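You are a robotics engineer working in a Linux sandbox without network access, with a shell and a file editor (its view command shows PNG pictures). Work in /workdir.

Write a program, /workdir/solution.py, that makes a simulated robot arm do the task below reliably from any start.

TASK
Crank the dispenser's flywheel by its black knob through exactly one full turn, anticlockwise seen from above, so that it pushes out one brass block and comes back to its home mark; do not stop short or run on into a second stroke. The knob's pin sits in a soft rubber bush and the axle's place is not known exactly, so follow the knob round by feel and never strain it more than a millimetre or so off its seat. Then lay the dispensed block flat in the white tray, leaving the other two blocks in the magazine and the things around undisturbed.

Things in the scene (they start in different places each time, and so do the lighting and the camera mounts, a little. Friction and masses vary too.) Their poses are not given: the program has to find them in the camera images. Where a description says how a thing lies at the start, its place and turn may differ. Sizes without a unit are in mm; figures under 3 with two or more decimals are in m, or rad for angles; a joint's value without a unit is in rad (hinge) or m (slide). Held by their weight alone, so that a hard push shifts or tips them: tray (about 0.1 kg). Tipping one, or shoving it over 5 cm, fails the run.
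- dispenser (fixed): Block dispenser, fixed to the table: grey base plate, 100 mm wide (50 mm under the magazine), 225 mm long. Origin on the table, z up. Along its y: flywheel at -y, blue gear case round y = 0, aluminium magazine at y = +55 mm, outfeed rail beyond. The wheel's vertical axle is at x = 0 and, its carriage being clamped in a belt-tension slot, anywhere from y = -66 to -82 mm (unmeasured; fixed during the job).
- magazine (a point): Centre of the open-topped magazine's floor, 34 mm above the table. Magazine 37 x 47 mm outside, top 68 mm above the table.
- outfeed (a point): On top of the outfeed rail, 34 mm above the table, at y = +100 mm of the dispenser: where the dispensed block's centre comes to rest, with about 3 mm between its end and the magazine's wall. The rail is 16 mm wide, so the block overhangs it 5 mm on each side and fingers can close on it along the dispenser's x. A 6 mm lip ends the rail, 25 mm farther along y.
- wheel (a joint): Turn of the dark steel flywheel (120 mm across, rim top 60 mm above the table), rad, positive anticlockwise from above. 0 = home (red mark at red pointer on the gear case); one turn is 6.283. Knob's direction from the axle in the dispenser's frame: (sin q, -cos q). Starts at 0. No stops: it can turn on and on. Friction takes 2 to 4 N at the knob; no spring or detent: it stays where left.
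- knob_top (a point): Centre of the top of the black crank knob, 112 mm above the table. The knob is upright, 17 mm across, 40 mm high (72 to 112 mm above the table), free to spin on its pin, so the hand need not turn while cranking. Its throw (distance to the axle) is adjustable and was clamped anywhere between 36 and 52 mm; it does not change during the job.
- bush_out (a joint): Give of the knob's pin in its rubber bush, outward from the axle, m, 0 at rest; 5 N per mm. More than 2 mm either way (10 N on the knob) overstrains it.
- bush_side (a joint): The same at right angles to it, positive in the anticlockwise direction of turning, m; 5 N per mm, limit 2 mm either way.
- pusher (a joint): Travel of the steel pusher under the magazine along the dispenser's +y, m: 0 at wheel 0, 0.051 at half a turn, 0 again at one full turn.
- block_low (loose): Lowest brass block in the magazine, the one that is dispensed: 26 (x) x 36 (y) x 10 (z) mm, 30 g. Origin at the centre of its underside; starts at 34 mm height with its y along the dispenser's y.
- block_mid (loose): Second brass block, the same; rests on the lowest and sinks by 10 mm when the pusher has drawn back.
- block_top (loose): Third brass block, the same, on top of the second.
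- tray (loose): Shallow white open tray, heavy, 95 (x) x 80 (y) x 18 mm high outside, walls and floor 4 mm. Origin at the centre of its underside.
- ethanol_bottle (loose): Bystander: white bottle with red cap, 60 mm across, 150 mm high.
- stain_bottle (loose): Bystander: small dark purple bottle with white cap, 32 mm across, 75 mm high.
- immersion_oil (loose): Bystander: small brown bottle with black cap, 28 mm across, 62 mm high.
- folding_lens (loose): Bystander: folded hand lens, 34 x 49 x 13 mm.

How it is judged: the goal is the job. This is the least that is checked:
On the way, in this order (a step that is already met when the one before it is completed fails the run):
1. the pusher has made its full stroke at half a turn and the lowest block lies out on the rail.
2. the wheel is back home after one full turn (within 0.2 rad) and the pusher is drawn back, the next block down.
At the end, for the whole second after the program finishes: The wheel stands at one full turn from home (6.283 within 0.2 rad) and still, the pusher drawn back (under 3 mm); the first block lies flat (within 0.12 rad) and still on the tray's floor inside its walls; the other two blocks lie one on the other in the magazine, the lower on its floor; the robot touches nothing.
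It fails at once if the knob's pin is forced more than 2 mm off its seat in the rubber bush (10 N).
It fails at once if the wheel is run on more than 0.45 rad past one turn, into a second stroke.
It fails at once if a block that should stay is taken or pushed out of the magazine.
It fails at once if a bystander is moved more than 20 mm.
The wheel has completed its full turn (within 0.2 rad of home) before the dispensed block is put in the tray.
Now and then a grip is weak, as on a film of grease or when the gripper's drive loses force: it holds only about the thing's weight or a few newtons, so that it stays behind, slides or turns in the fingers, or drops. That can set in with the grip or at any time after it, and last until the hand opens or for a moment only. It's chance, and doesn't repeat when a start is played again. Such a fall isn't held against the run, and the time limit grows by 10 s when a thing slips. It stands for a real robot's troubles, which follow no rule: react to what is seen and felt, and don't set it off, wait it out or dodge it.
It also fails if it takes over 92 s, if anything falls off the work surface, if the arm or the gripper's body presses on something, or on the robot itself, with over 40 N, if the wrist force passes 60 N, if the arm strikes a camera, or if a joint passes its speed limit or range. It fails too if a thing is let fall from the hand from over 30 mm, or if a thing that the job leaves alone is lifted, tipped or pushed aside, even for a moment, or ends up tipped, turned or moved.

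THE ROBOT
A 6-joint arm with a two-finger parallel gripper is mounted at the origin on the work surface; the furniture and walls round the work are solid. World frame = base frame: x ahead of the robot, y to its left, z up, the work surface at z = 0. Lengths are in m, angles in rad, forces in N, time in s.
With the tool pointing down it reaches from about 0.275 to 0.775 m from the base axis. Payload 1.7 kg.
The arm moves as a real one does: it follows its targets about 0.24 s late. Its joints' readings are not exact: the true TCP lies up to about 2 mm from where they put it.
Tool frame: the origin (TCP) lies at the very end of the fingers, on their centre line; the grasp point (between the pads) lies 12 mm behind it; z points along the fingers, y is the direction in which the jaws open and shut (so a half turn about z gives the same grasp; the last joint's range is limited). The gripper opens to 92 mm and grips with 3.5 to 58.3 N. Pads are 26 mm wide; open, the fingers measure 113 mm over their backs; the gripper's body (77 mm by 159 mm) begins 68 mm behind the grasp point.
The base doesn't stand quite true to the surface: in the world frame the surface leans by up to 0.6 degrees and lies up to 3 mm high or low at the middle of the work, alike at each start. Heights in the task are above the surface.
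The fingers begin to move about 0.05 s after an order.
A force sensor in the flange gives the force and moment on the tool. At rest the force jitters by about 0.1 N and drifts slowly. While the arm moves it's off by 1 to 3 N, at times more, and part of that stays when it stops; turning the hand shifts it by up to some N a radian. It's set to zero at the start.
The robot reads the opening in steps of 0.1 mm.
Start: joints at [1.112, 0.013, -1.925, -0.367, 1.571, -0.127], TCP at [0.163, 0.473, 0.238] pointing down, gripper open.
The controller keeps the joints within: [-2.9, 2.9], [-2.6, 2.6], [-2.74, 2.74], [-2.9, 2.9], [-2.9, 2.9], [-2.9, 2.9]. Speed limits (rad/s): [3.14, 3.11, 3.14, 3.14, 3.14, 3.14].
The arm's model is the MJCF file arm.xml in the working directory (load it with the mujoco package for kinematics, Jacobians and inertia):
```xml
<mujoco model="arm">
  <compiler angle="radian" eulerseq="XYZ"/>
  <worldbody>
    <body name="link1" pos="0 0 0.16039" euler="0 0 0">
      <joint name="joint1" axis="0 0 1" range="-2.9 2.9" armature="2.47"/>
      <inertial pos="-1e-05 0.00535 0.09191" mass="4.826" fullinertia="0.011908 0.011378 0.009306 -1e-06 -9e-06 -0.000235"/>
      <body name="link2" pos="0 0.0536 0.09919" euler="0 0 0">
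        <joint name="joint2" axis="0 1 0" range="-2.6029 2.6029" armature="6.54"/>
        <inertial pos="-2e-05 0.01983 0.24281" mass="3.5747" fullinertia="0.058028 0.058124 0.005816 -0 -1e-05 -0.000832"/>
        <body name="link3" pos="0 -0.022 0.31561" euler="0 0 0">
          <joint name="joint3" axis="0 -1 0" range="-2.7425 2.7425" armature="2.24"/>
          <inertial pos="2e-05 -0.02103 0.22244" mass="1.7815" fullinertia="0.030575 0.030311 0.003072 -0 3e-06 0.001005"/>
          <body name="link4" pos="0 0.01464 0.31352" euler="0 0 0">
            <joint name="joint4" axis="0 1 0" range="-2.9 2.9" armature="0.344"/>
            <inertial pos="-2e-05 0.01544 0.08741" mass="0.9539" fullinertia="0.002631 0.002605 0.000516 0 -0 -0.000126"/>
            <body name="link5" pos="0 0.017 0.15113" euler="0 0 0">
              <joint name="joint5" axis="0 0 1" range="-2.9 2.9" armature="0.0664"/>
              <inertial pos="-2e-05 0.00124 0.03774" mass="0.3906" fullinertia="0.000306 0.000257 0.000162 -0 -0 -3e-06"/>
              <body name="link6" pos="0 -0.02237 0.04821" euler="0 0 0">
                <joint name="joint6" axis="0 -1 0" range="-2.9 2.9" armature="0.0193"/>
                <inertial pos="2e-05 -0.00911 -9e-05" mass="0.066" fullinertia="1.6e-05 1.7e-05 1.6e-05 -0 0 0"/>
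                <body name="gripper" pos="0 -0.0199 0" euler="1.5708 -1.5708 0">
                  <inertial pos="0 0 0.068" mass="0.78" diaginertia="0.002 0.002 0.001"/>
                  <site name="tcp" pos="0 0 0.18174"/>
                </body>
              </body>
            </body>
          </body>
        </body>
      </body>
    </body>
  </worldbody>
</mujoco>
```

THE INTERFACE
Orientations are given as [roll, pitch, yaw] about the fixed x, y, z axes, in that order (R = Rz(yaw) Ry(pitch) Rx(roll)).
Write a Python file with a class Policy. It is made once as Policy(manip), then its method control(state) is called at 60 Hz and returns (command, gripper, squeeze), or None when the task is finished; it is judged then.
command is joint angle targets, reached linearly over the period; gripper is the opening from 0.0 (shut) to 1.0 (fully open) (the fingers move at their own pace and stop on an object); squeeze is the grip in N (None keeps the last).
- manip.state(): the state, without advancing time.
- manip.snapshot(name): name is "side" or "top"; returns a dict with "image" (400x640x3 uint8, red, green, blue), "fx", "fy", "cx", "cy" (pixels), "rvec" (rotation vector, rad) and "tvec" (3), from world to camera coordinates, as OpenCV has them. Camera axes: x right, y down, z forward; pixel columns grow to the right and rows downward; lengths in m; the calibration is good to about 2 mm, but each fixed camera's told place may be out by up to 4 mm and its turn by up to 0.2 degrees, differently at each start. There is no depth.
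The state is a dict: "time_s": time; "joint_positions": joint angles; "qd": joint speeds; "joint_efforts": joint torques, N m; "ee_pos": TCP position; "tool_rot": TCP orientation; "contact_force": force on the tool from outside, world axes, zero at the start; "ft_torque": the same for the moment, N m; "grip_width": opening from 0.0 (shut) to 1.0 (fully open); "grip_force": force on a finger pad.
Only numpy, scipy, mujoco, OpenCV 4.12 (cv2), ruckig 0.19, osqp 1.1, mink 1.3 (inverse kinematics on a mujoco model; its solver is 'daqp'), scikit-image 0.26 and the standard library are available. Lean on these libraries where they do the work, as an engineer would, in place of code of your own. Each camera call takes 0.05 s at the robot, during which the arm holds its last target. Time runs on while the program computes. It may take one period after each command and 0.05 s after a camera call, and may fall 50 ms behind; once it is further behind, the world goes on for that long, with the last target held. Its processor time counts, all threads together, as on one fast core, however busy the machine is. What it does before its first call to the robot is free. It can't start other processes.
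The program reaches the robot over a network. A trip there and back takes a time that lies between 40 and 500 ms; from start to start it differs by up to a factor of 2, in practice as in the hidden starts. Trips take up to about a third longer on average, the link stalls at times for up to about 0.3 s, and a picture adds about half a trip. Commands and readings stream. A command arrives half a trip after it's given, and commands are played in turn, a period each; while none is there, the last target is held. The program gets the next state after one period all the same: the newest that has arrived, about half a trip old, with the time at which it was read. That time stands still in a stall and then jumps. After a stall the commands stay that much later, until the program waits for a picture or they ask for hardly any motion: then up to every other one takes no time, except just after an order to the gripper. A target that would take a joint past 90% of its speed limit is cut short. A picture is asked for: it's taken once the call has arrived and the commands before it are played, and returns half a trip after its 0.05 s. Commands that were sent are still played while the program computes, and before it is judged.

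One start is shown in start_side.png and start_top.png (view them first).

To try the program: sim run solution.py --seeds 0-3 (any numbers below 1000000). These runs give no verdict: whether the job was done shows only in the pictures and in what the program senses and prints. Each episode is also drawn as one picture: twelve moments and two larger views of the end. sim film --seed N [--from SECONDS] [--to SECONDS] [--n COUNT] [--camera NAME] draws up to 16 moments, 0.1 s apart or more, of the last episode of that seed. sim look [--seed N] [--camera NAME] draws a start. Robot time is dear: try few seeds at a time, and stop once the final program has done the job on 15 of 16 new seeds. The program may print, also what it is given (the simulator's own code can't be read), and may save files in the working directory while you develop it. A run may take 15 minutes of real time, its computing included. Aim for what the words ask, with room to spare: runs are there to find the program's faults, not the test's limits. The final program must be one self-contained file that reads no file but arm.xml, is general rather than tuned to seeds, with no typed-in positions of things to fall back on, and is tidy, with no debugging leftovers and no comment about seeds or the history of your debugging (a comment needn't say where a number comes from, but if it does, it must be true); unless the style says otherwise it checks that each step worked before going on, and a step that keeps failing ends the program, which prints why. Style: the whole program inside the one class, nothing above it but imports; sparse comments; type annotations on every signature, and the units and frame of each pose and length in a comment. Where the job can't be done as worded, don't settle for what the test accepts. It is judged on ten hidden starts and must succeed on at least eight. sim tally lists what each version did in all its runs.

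View /workdir/start_side.png

View /workdir/start_top.png

```bash
cd /workdir; ls -la; sim --help; sim run --help; sim look --help; sim film --help; nproc; python -V
```

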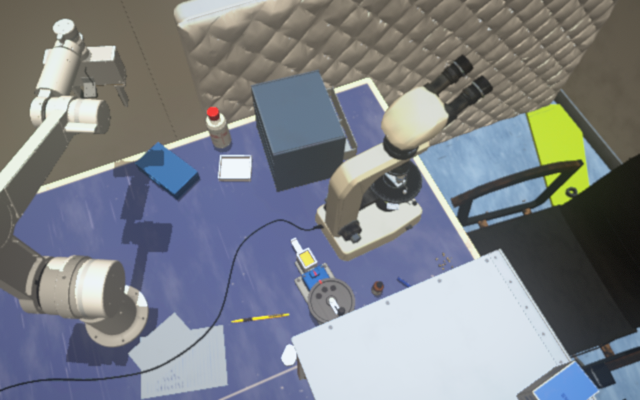

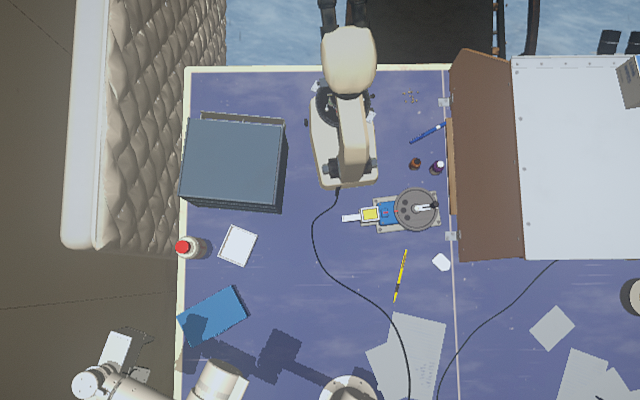

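```text
total 668
drwxr-xr-x  3 agent agent   4096 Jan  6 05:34 .
drwxr-xr-x 23 root  root    4096 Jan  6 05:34 ..
-rw-r--r--  1 agent agent   2080 Jan  1  1970 arm.xml
drwxr-xr-x  2 agent agent   4096 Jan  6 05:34 pics
-rw-r--r--  1 agent agent 312170 Jan  1  1970 start_side.png
-rw-r--r--  1 agent agent 348356 Jan  1  1970 start_top.png
usage: sim [-h] {run,look,film,tally} ...

positional arguments:
  {run,look,film,tally}

options:
  -h, --help            show this help message and exit
usage: sim run [-h] [--seeds SEEDS] [--film] program

positional arguments:
  program

options:
  -h, --help     show this help message and exit
  --seeds SEEDS
  --film
usage: sim look [-h] [--seed SEED] [--camera CAMERA]

options:
  -h, --help       show this help message and exit
  --seed SEED
  --camera CAMERA
usage: sim film [-h] [--seed SEED] [--from START] [--to STOP] [--n N]
                [--camera CAMERA]

options:
  -h, --help       show this help message and exit
  --seed SEED
  --from START
  --to STOP
  --n N
  --camera CAMERA
4
Python 3.13.15
```

```bash
cd /workdir; mkdir -p dev data; sim look --seed 1; ls pics; cat > dev/grab.py <<'E'
import numpy as np, pickle, time, os
class Policy:
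    def __init__(s, m):
        s.m=m
    def control(s, st):
        out={'st':st}
        for n in ('side','top'):
            out[n]=s.m.snapshot(n)
        out['top2']=s.m.snapshot('top')
        print(st, s.m.state()['time_s'], os.getcwd())
        i=0
        while os.path.exists(f'/workdir/data/g{i}.pkl'): i+=1
        pickle.dump(out,open(f'/workdir/data/g{i}.pkl','wb'))
        print('saved',i)
        return None
E
sim run dev/grab.py --seeds 0; ls data pics; sim tally
```

```text
picture: /workdir/pics/look_1.png
look_1.png
seed 0: ran (1.67 s)
  peaks (forces smoothed over 0.04 s; joint_speed as a share of its limit): {'wrist_N': 0.02, 'joint_speed': 0.0}
  printed:
    {'time_s': 0.0, 'joint_positions': array([ 1.11220084,  0.01329547, -1.92601065, -0.36720069,  1.57080241,
           -0.12680782]), 'qd': array([ 7.71970386e-04, -6.11334068e-04, -1.07799303e-03, -1.41592754e-04,
           -1.26336267e-03, -2.54722966e-05]), 'joint_efforts': array([-9.92608162e-02, -1.73773246e+01,  1.30872544e+01, -3.17734081e+00,
           -1.20221894e-02,  4.58600842e-03]), 'ee_pos': array([0.16274049, 0.47249117, 0.23795339]), 'tool_rot': array([-3.14142106e+00,  1.29781672e-03,  1.23900877e+00]), 'contact_force': array([0., 0., 0.]), 'ft_torque': array([-4.20564495e-05, -5.91747680e-04,  3.57954326e-04]), 'grip_force': 0.0, 'grip_width': 0.9994235370894063} 0.35 /workdir
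    saved 0
1 run
data:
g0.pkl

pics:
look_1.png
version 1, dev/grab.py: 1 runs, on seeds 0; peak wrist force 0 N, highest fall 0 mm, largest shift of a thing to be left alone 0 mm
The program as it stands hasn't run.
```

```bash
cd /workdir; sed -i 's/print(st, /print(/' dev/grab.py; sim run dev/grab.py --seeds 1-11 | grep -v peaks | tr '\n' ' '; python -c "
import pickle,numpy as np,cv2
for i in range(12):
    d=pickle.load(open(f'data/g{i}.pkl','rb'))
    for n in('side','top'):
        s=d[n];R=cv2.Rodrigues(np.array(s['rvec']))[0];print(i,n,s['fx'],s['fy'],s['cx'],s['cy'],(-R.T@s['tvec']).round(3),R[2].round(3))
    print(np.std(d['top']['image'].astype(float)-d['top2']['image']))
"
```

View /workdir/pics/look_1.png

```text
seed 1: ran (1.65 s)   printed:     0.3333 /workdir     saved 1 seed 2: ran (1.77 s)   printed:     0.45 /workdir     saved 4 seed 3: ran (1.71 s)   printed:     0.3833 /workdir     saved 2 seed 4: ran (1.7 s)   printed:     0.375 /workdir     saved 3 seed 5: ran (1.81 s)   printed:     0.475 /workdir     saved 5 seed 6: ran (1.71 s)   printed:     0.3833 /workdir     saved 6 seed 7: ran (1.66 s)   printed:     0.3417 /workdir     saved 7 seed 8: ran (1.66 s)   printed:     0.3417 /workdir     saved 8 seed 9: ran (1.65 s)   printed:     0.3333 /workdir     saved 10 seed 10: ran (1.73 s)   printed:     0.4083 /workdir     saved 9 seed 11: ran (1.71 s)   printed:     0.35 /workdir     saved 11 11 run 0 side 490.45603578425914 490.45603578425914 302.6848270572103 200.69797121608747 [ 0.3   -0.484  1.258] [ 0.182  0.416 -0.891]
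0 top 496.5502783008694 496.5502783008694 322.7320278468507 198.02454983210168 [0.345 0.082 1.388] [ 0.161  0.004 -0.987]
1.4239413806955963
1 side 490.45603578425914 490.45603578425914 302.6848270572103 200.69797121608747 [ 0.317 -0.479  1.281] [ 0.166  0.398 -0.902]
1 top 496.5502783008694 496.5502783008694 322.7320278468507 198.02454983210168 [0.348 0.071 1.385] [ 0.136 -0.002 -0.991]
1.4608670223061742
2 side 490.45603578425914 490.45603578425914 302.6848270572103 200.69797121608747 [ 0.299 -0.489  1.272] [ 0.188  0.422 -0.887]
2 top 496.5502783008694 496.5502783008694 322.7320278468507 198.02454983210168 [0.348 0.064 1.407] [ 0.144  0.01  -0.99 ]
1.4805369121292056
3 side 490.45603578425914 490.45603578425914 302.6848270572103 200.69797121608747 [ 0.306 -0.477  1.282] [ 0.188  0.405 -0.895]
3 top 496.5502783008694 496.5502783008694 322.7320278468507 198.02454983210168 [0.349 0.069 1.382] [ 0.162 -0.003 -0.987]
1.4424651333772496
4 side 490.45603578425914 490.45603578425914 302.6848270572103 200.69797121608747 [ 0.322 -0.486  1.276] [ 0.178  0.431 -0.884]
4 top 496.5502783008694 496.5502783008694 322.7320278468507 198.02454983210168 [0.332 0.064 1.412] [ 0.155  0.008 -0.988]
1.518028979795894
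5 side 490.45603578425914 490.45603578425914 302.6848270572103 200.69797121608747 [ 0.329 -0.489  1.266] [ 0.158  0.435 -0.886]
5 top 496.5502783008694 496.5502783008694 322.7320278468507 198.02454983210168 [0.323 0.07  1.412] [ 0.168  0.002 -0.986]
1.461871733175941
6 side 490.45603578425914 490.45603578425914 302.6848270572103 200.69797121608747 [ 0.303 -0.491  1.281] [ 0.18   0.428 -0.886]
6 top 496.5502783008694 496.5502783008694 322.7320278468507 198.02454983210168 [0.332 0.051 1.411] [ 0.152  0.012 -0.988]
1.4510624488608963
7 side 490.45603578425914 490.45603578425914 302.6848270572103 200.69797121608747 [ 0.302 -0.504  1.251] [ 0.182  0.435 -0.882]
7 top 496.5502783008694 496.5502783008694 322.7320278468507 198.02454983210168 [0.349 0.081 1.381] [ 0.142 -0.021 -0.99 ]
1.4799938071175762
8 side 490.45603578425914 490.45603578425914 302.6848270572103 200.69797121608747 [ 0.329 -0.475  1.274] [ 0.176  0.405 -0.897]
8 top 496.5502783008694 496.5502783008694 322.7320278468507 198.02454983210168 [0.322 0.077 1.402] [ 0.171 -0.008 -0.985]
1.4525475106974413
9 side 490.45603578425914 490.45603578425914 302.6848270572103 200.69797121608747 [ 0.314 -0.466  1.257] [ 0.17   0.42  -0.891]
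9 top 496.5502783008694 496.5502783008694 322.7320278468507 198.02454983210168 [0.336 0.067 1.415] [ 0.154 -0.009 -0.988]
1.4295267664650324
10 side 490.45603578425914 490.45603578425914 302.6848270572103 200.69797121608747 [ 0.319 -0.505  1.266] [ 0.177  0.438 -0.881]
10 top 496.5502783008694 496.5502783008694 322.7320278468507 198.02454983210168 [0.32  0.064 1.408] [ 0.17   0.02  -0.985]
1.4625757219549305
11 side 490.45603578425914 490.45603578425914 302.6848270572103 200.69797121608747 [ 0.304 -0.487  1.261] [ 0.183  0.439 -0.88 ]
11 top 496.5502783008694 496.5502783008694 322.7320278468507 198.02454983210168 [0.325 0.068 1.382] [ 0.178  0.007 -0.984]
1.4999714396689436
```

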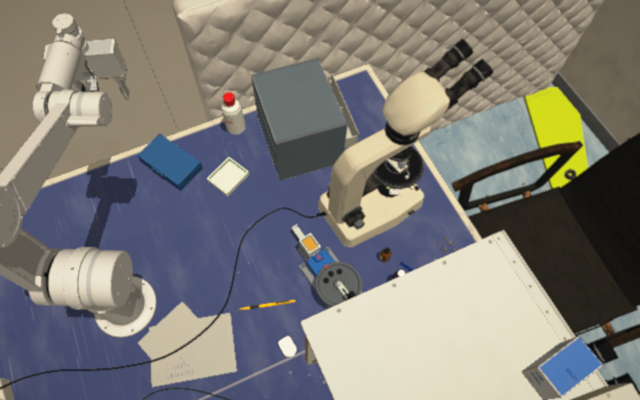

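```bash
cd /workdir; cat > dev/u.py <<'E'
import pickle,numpy as np,cv2
def load(i): return pickle.load(open(f'/workdir/data/g{i}.pkl','rb'))
def proj(s,P):
    R=cv2.Rodrigues(np.array(s['rvec'],float))[0];c=np.asarray(P)@R.T+s['tvec']
    return np.stack([s['fx']*c[...,0]/c[...,2]+s['cx'],s['fy']*c[...,1]/c[...,2]+s['cy']],-1)
def ortho(s,x0,x1,y0,y1,z,res):
    X,Y=np.meshgrid(np.arange(x1,x0,-res),np.arange(y1,y0,-res),indexing='ij')
    uv=proj(s,np.stack([X,Y,X*0+z],-1)).astype(np.float32)
    return cv2.remap(s['image'],uv[...,0],uv[...,1],cv2.INTER_CUBIC)
def save(n,im): cv2.imwrite('/workdir/pics/'+n+'.png',im[...,::-1])
def grid(ims,c): return np.vstack([np.hstack(ims[i:i+c]) for i in range(0,len(ims),c)])
E
cd dev; python -c "
from u import *
save('a',grid([ortho(load(i)['top'],0.2,0.75,-0.35,0.55,0.0,0.0016) for i in range(12)],3))
save('b',grid([ortho(load(i)[n],0.35,0.6,-0.3,0.05,0.06,0.0005) for i in range(3) for n in ('top','side')],2))
"
```

View /workdir/pics/a.png

View /workdir/pics/b.png

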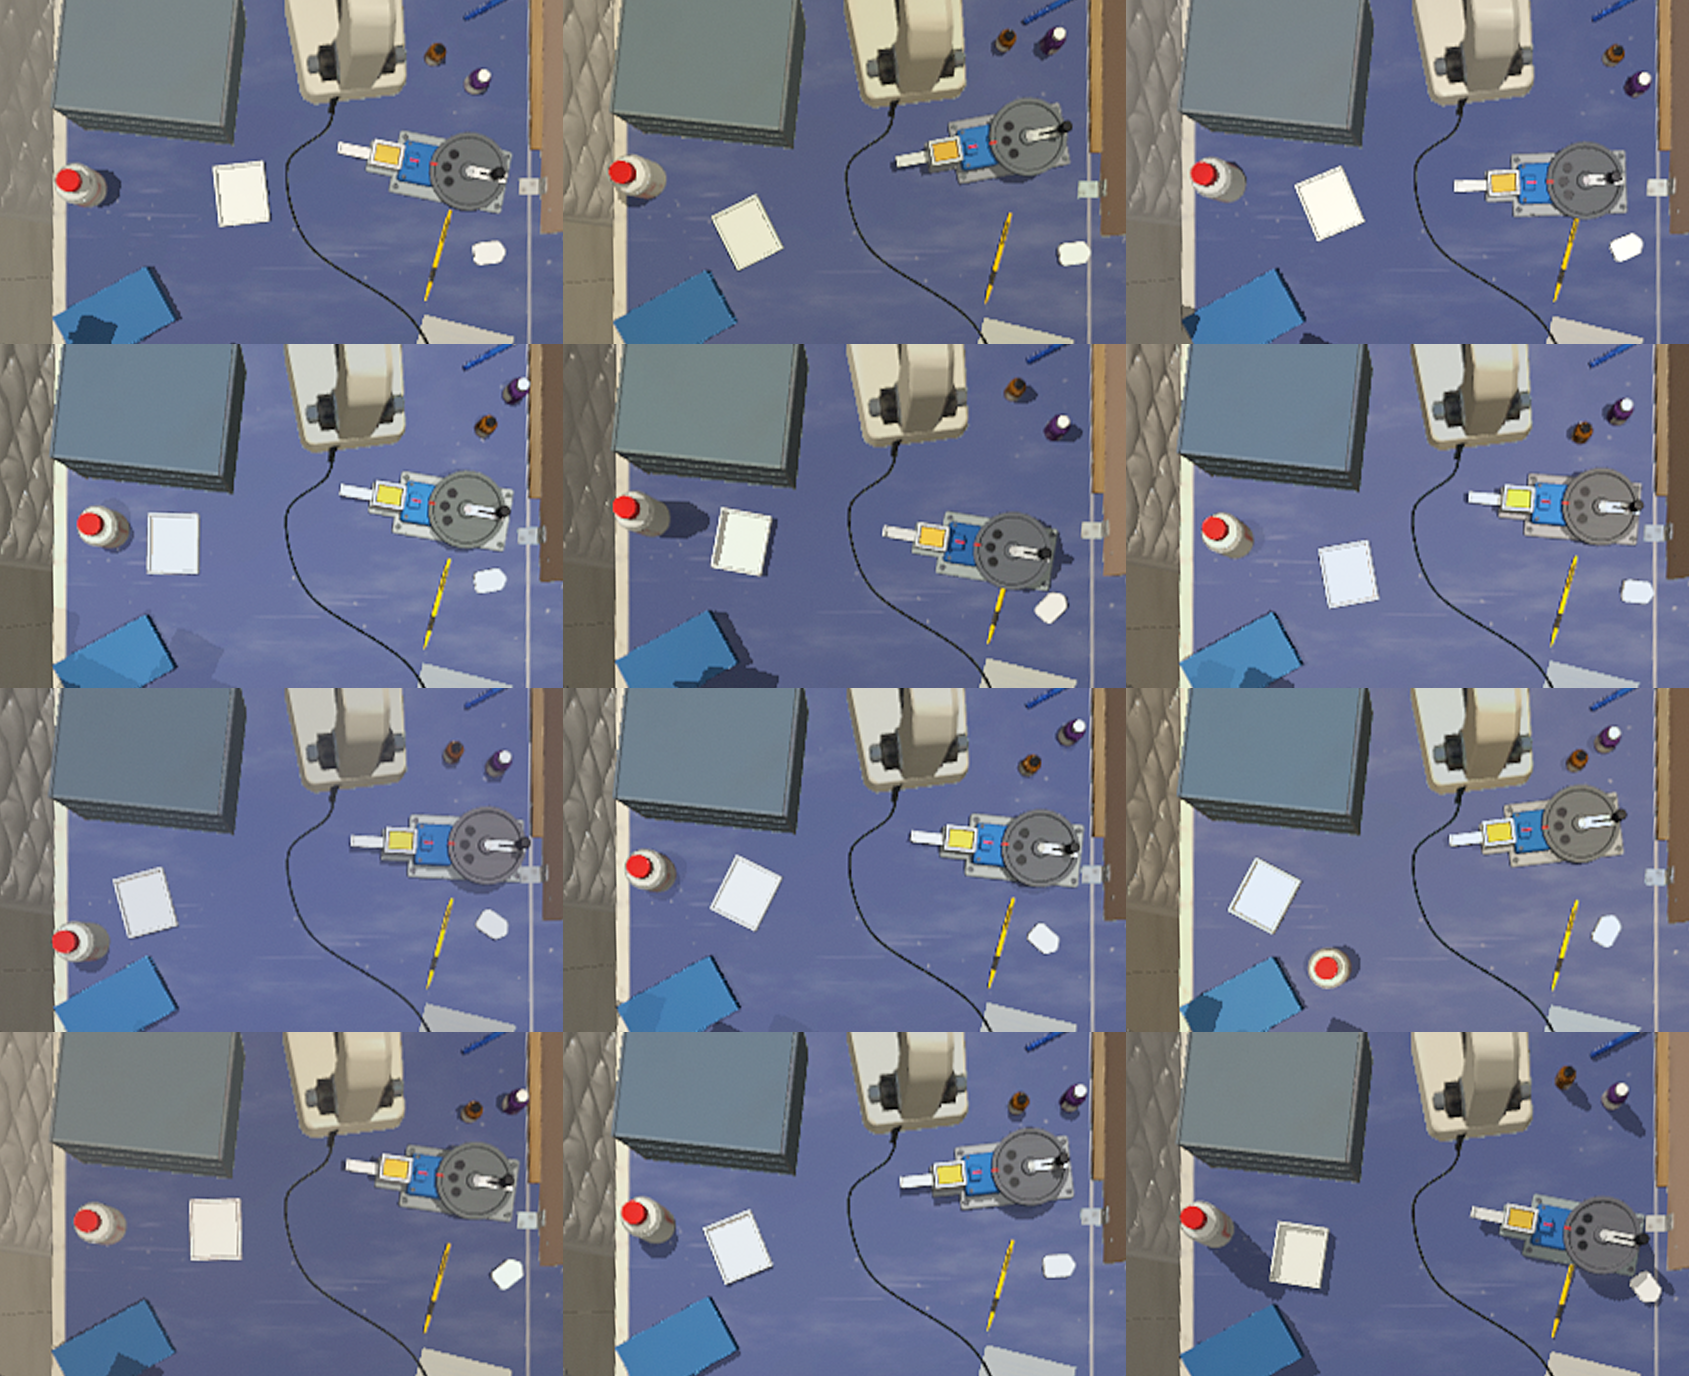

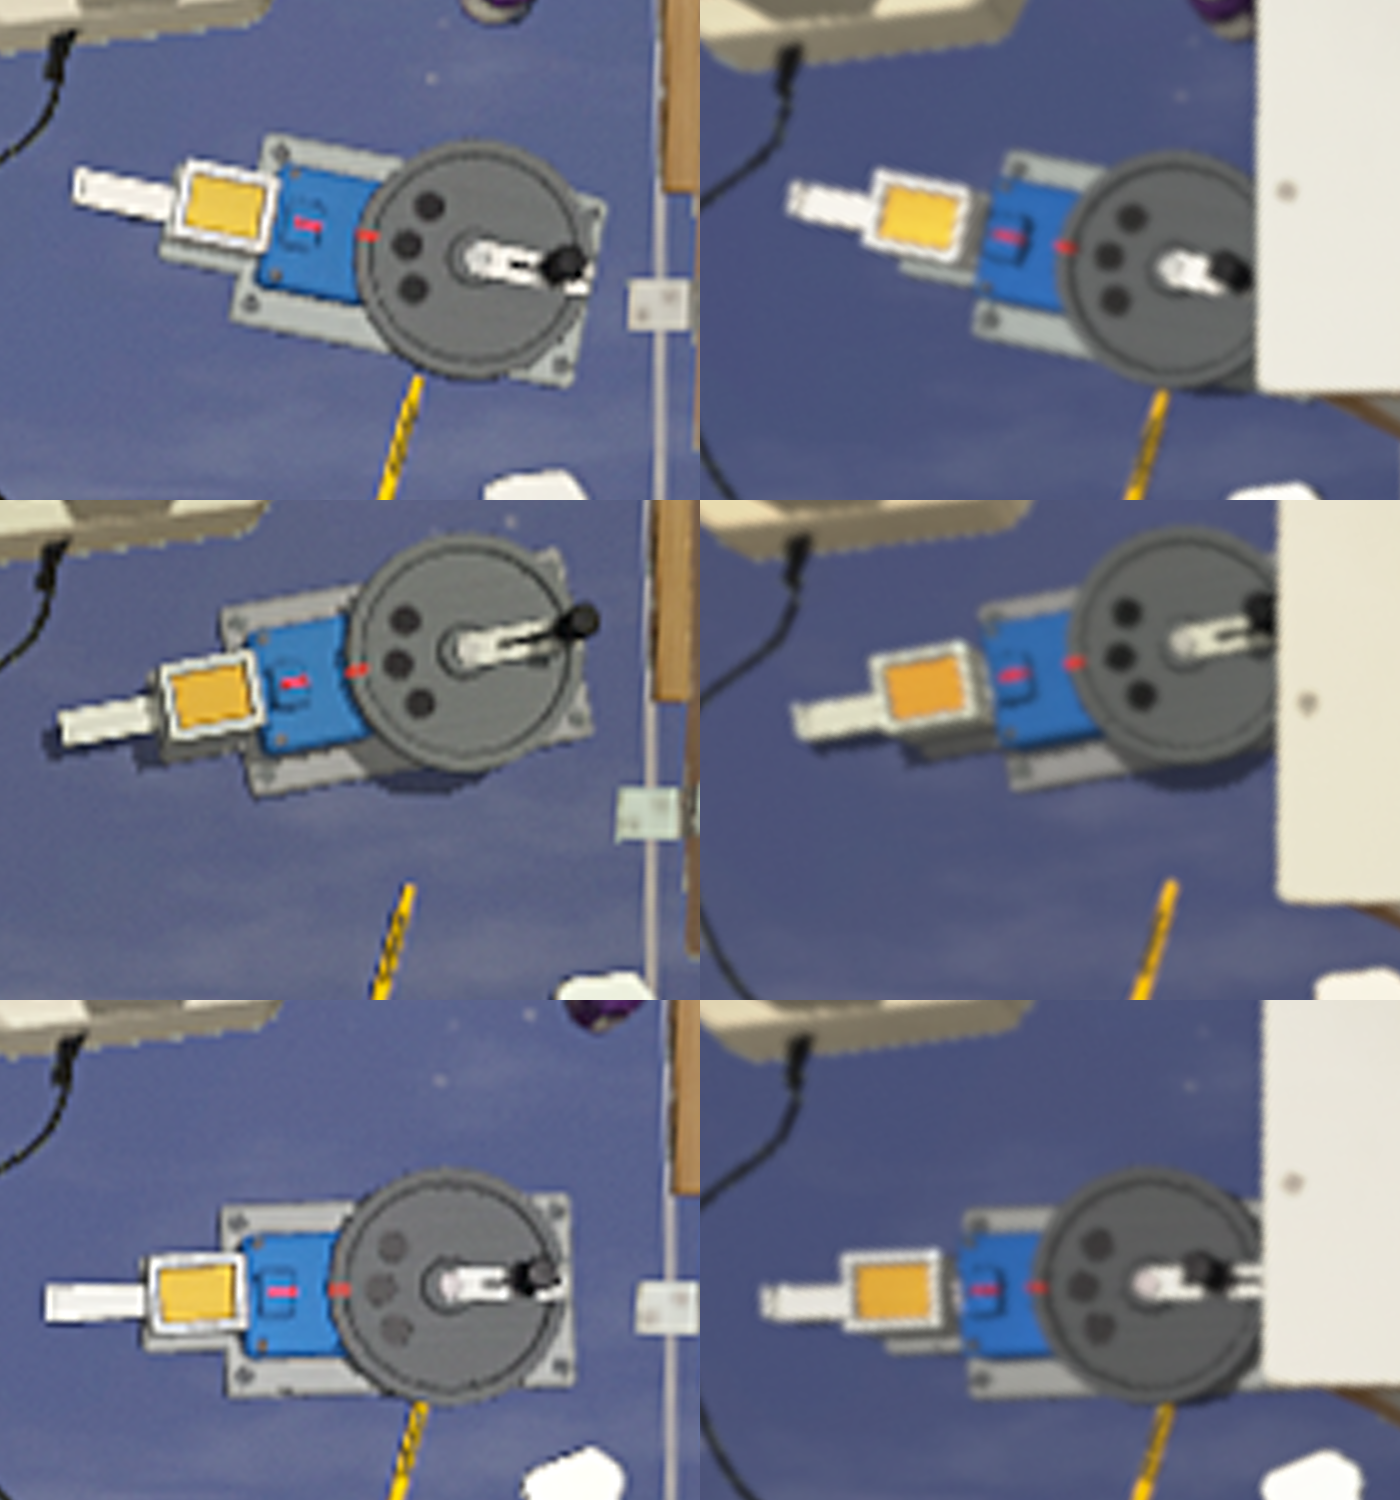

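```bash
cd /workdir/dev; python -c "
from u import *
d=load(0)
a=cv2.resize(d['top']['image'][0:300,160:560],None,fx=4,fy=4,interpolation=cv2.INTER_CUBIC)
b=cv2.resize(d['side']['image'][50:400,180:580],None,fx=4,fy=4,interpolation=cv2.INTER_CUBIC)
save('a',a);save('b',b)
"
```

View /workdir/pics/a.png

View /workdir/pics/b.png

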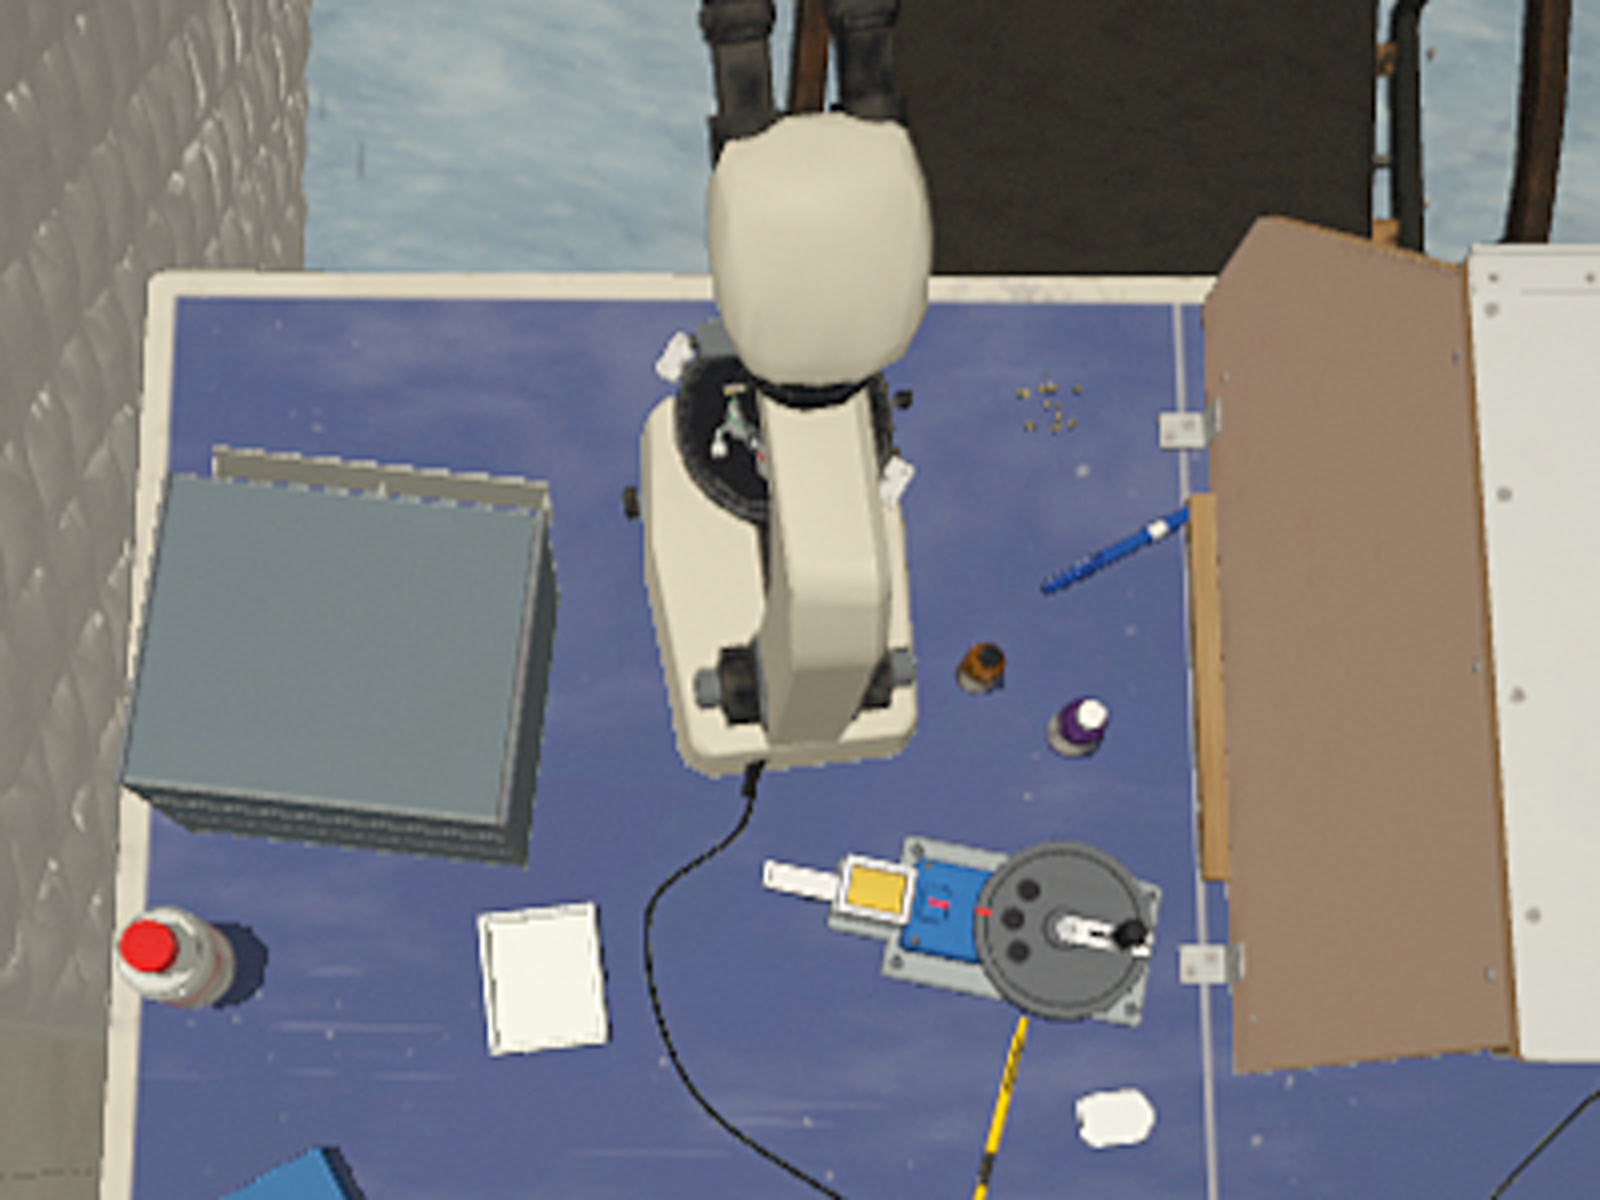

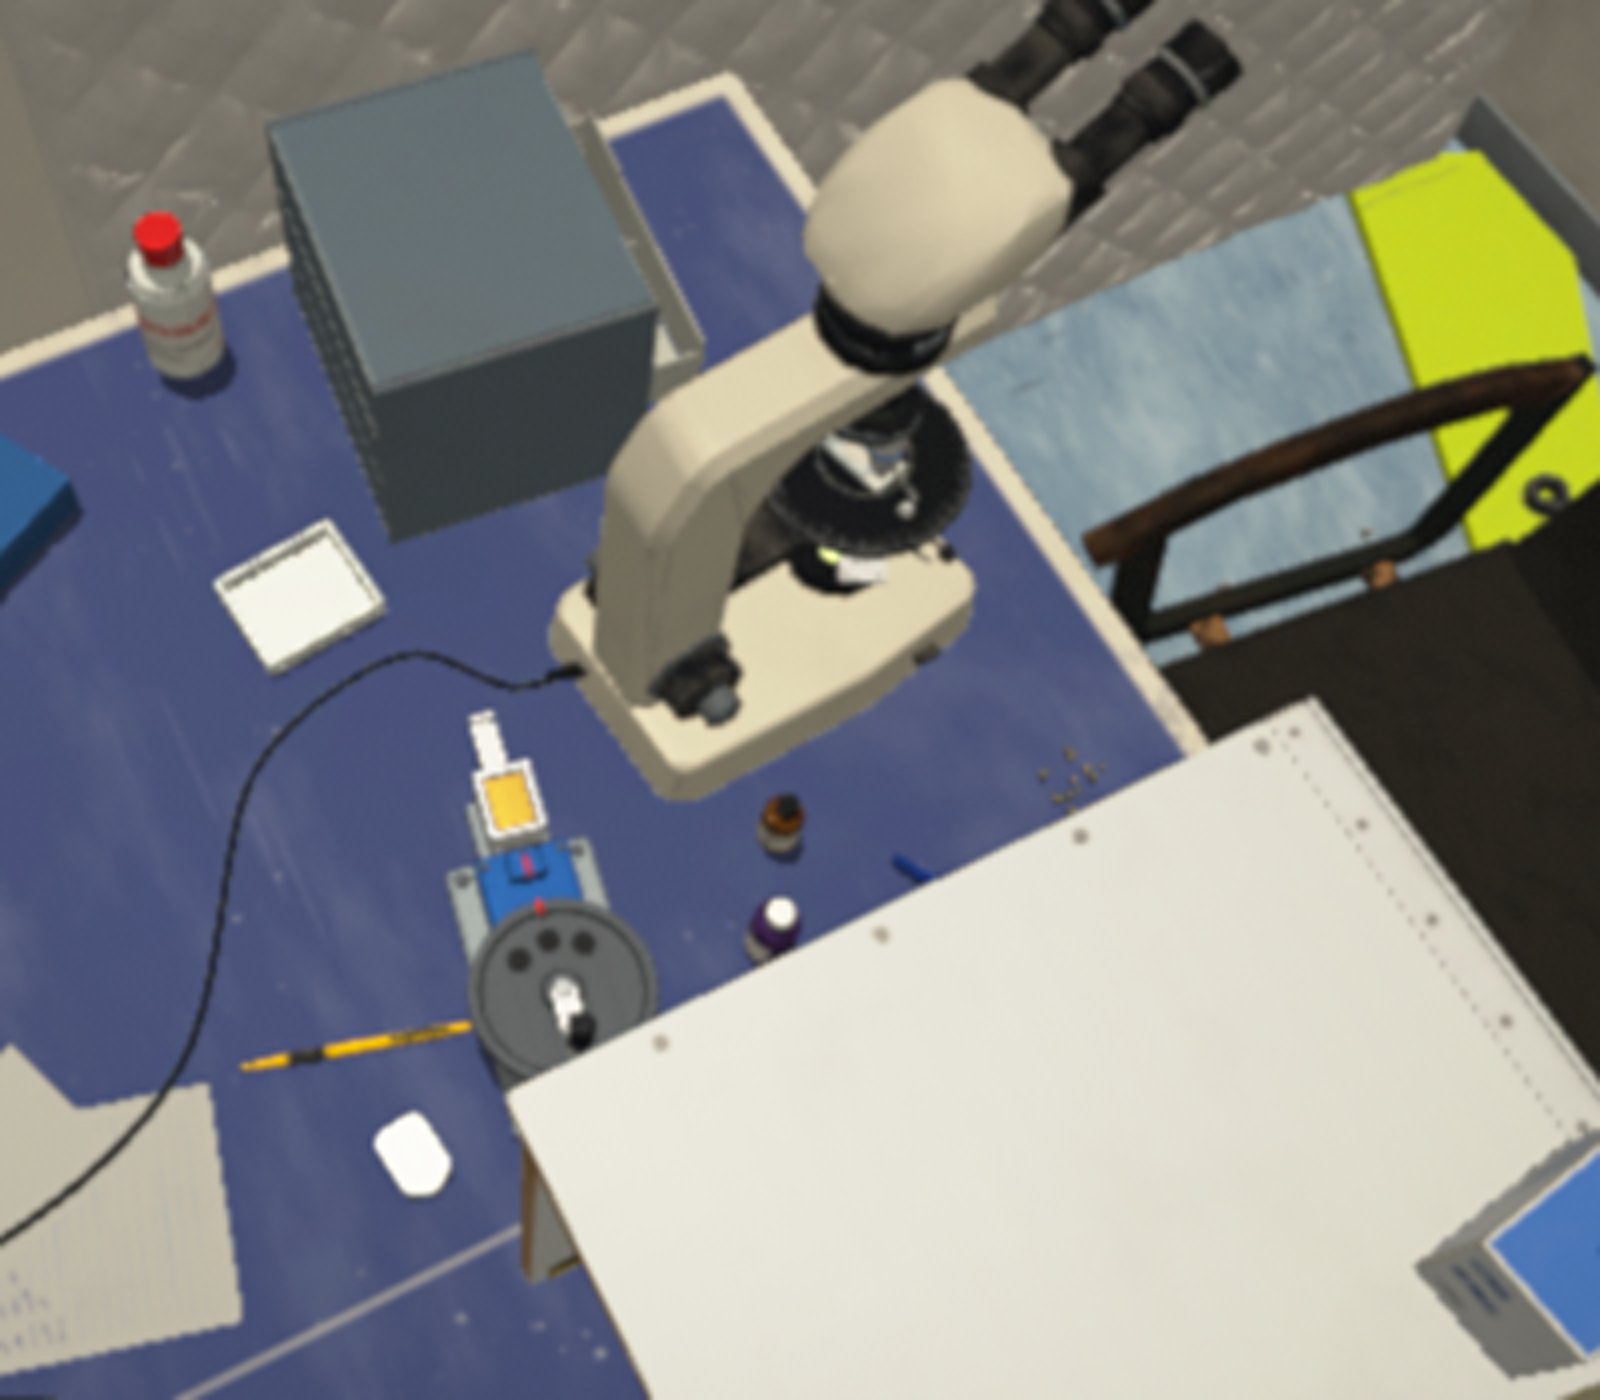

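```bash
cd /workdir/dev; cat >> u.py <<'E'
def ray(s,uv):
    R=cv2.Rodrigues(np.array(s['rvec'],float))[0]
    d=R.T@[(uv[0]-s['cx'])/s['fx'],(uv[1]-s['cy'])/s['fy'],1];return -R.T@s['tvec'],d/np.linalg.norm(d)
def tri(d,a,b):
    o1,d1=ray(d['top'],a);o2,d2=ray(d['side'],b)
    t=np.linalg.lstsq(np.c_[d1,-d2],o2-o1,rcond=None)[0];p,q=o1+t[0]*d1,o2+t[1]*d2
    return ((p+q)/2).round(3),round(np.linalg.norm(p-q),3)
E
python -c "
from u import *
d=load(0)
for n,a,b in [('hood top near',(1520,1058),(507,1097)),('hood top far',(1470,248),(1313,697)),('hood bot',(1236,1072),(527,1280)),('cab top',(503,823),(378,392)),('cab top2',(125,782),(268,128)),('cab bot',(525,865),(393,542)),('mic col base',(835,740),(640,705)),('mic shoulder',(875,600),(660,530)),('mic base',(900,735),(680,770))]:
    print(n,tri(d,(a[0]/4+159.6,a[1]/4-.4),(b[0]/4+179.6,b[1]/4+49.6)))
"
```

```text
hood top near (array([ 0.372, -0.316,  0.459]), np.float64(0.004))
hood top far (array([ 0.769, -0.316,  0.461]), np.float64(0.004))
hood bot (array([ 0.376, -0.322, -0.021]), np.float64(0.005))
cab top (array([0.518, 0.178, 0.203]), np.float64(0.004))
cab top2 (array([0.54 , 0.406, 0.207]), np.float64(0.007))
cab bot (array([0.516, 0.178, 0.007]), np.float64(0.007))
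mic col base (array([ 0.6  , -0.036,  0.058]), np.float64(0.001))
mic shoulder (array([ 0.617, -0.036,  0.299]), np.float64(0.033))
mic base (array([ 0.607, -0.083,  0.038]), np.float64(0.0))
```

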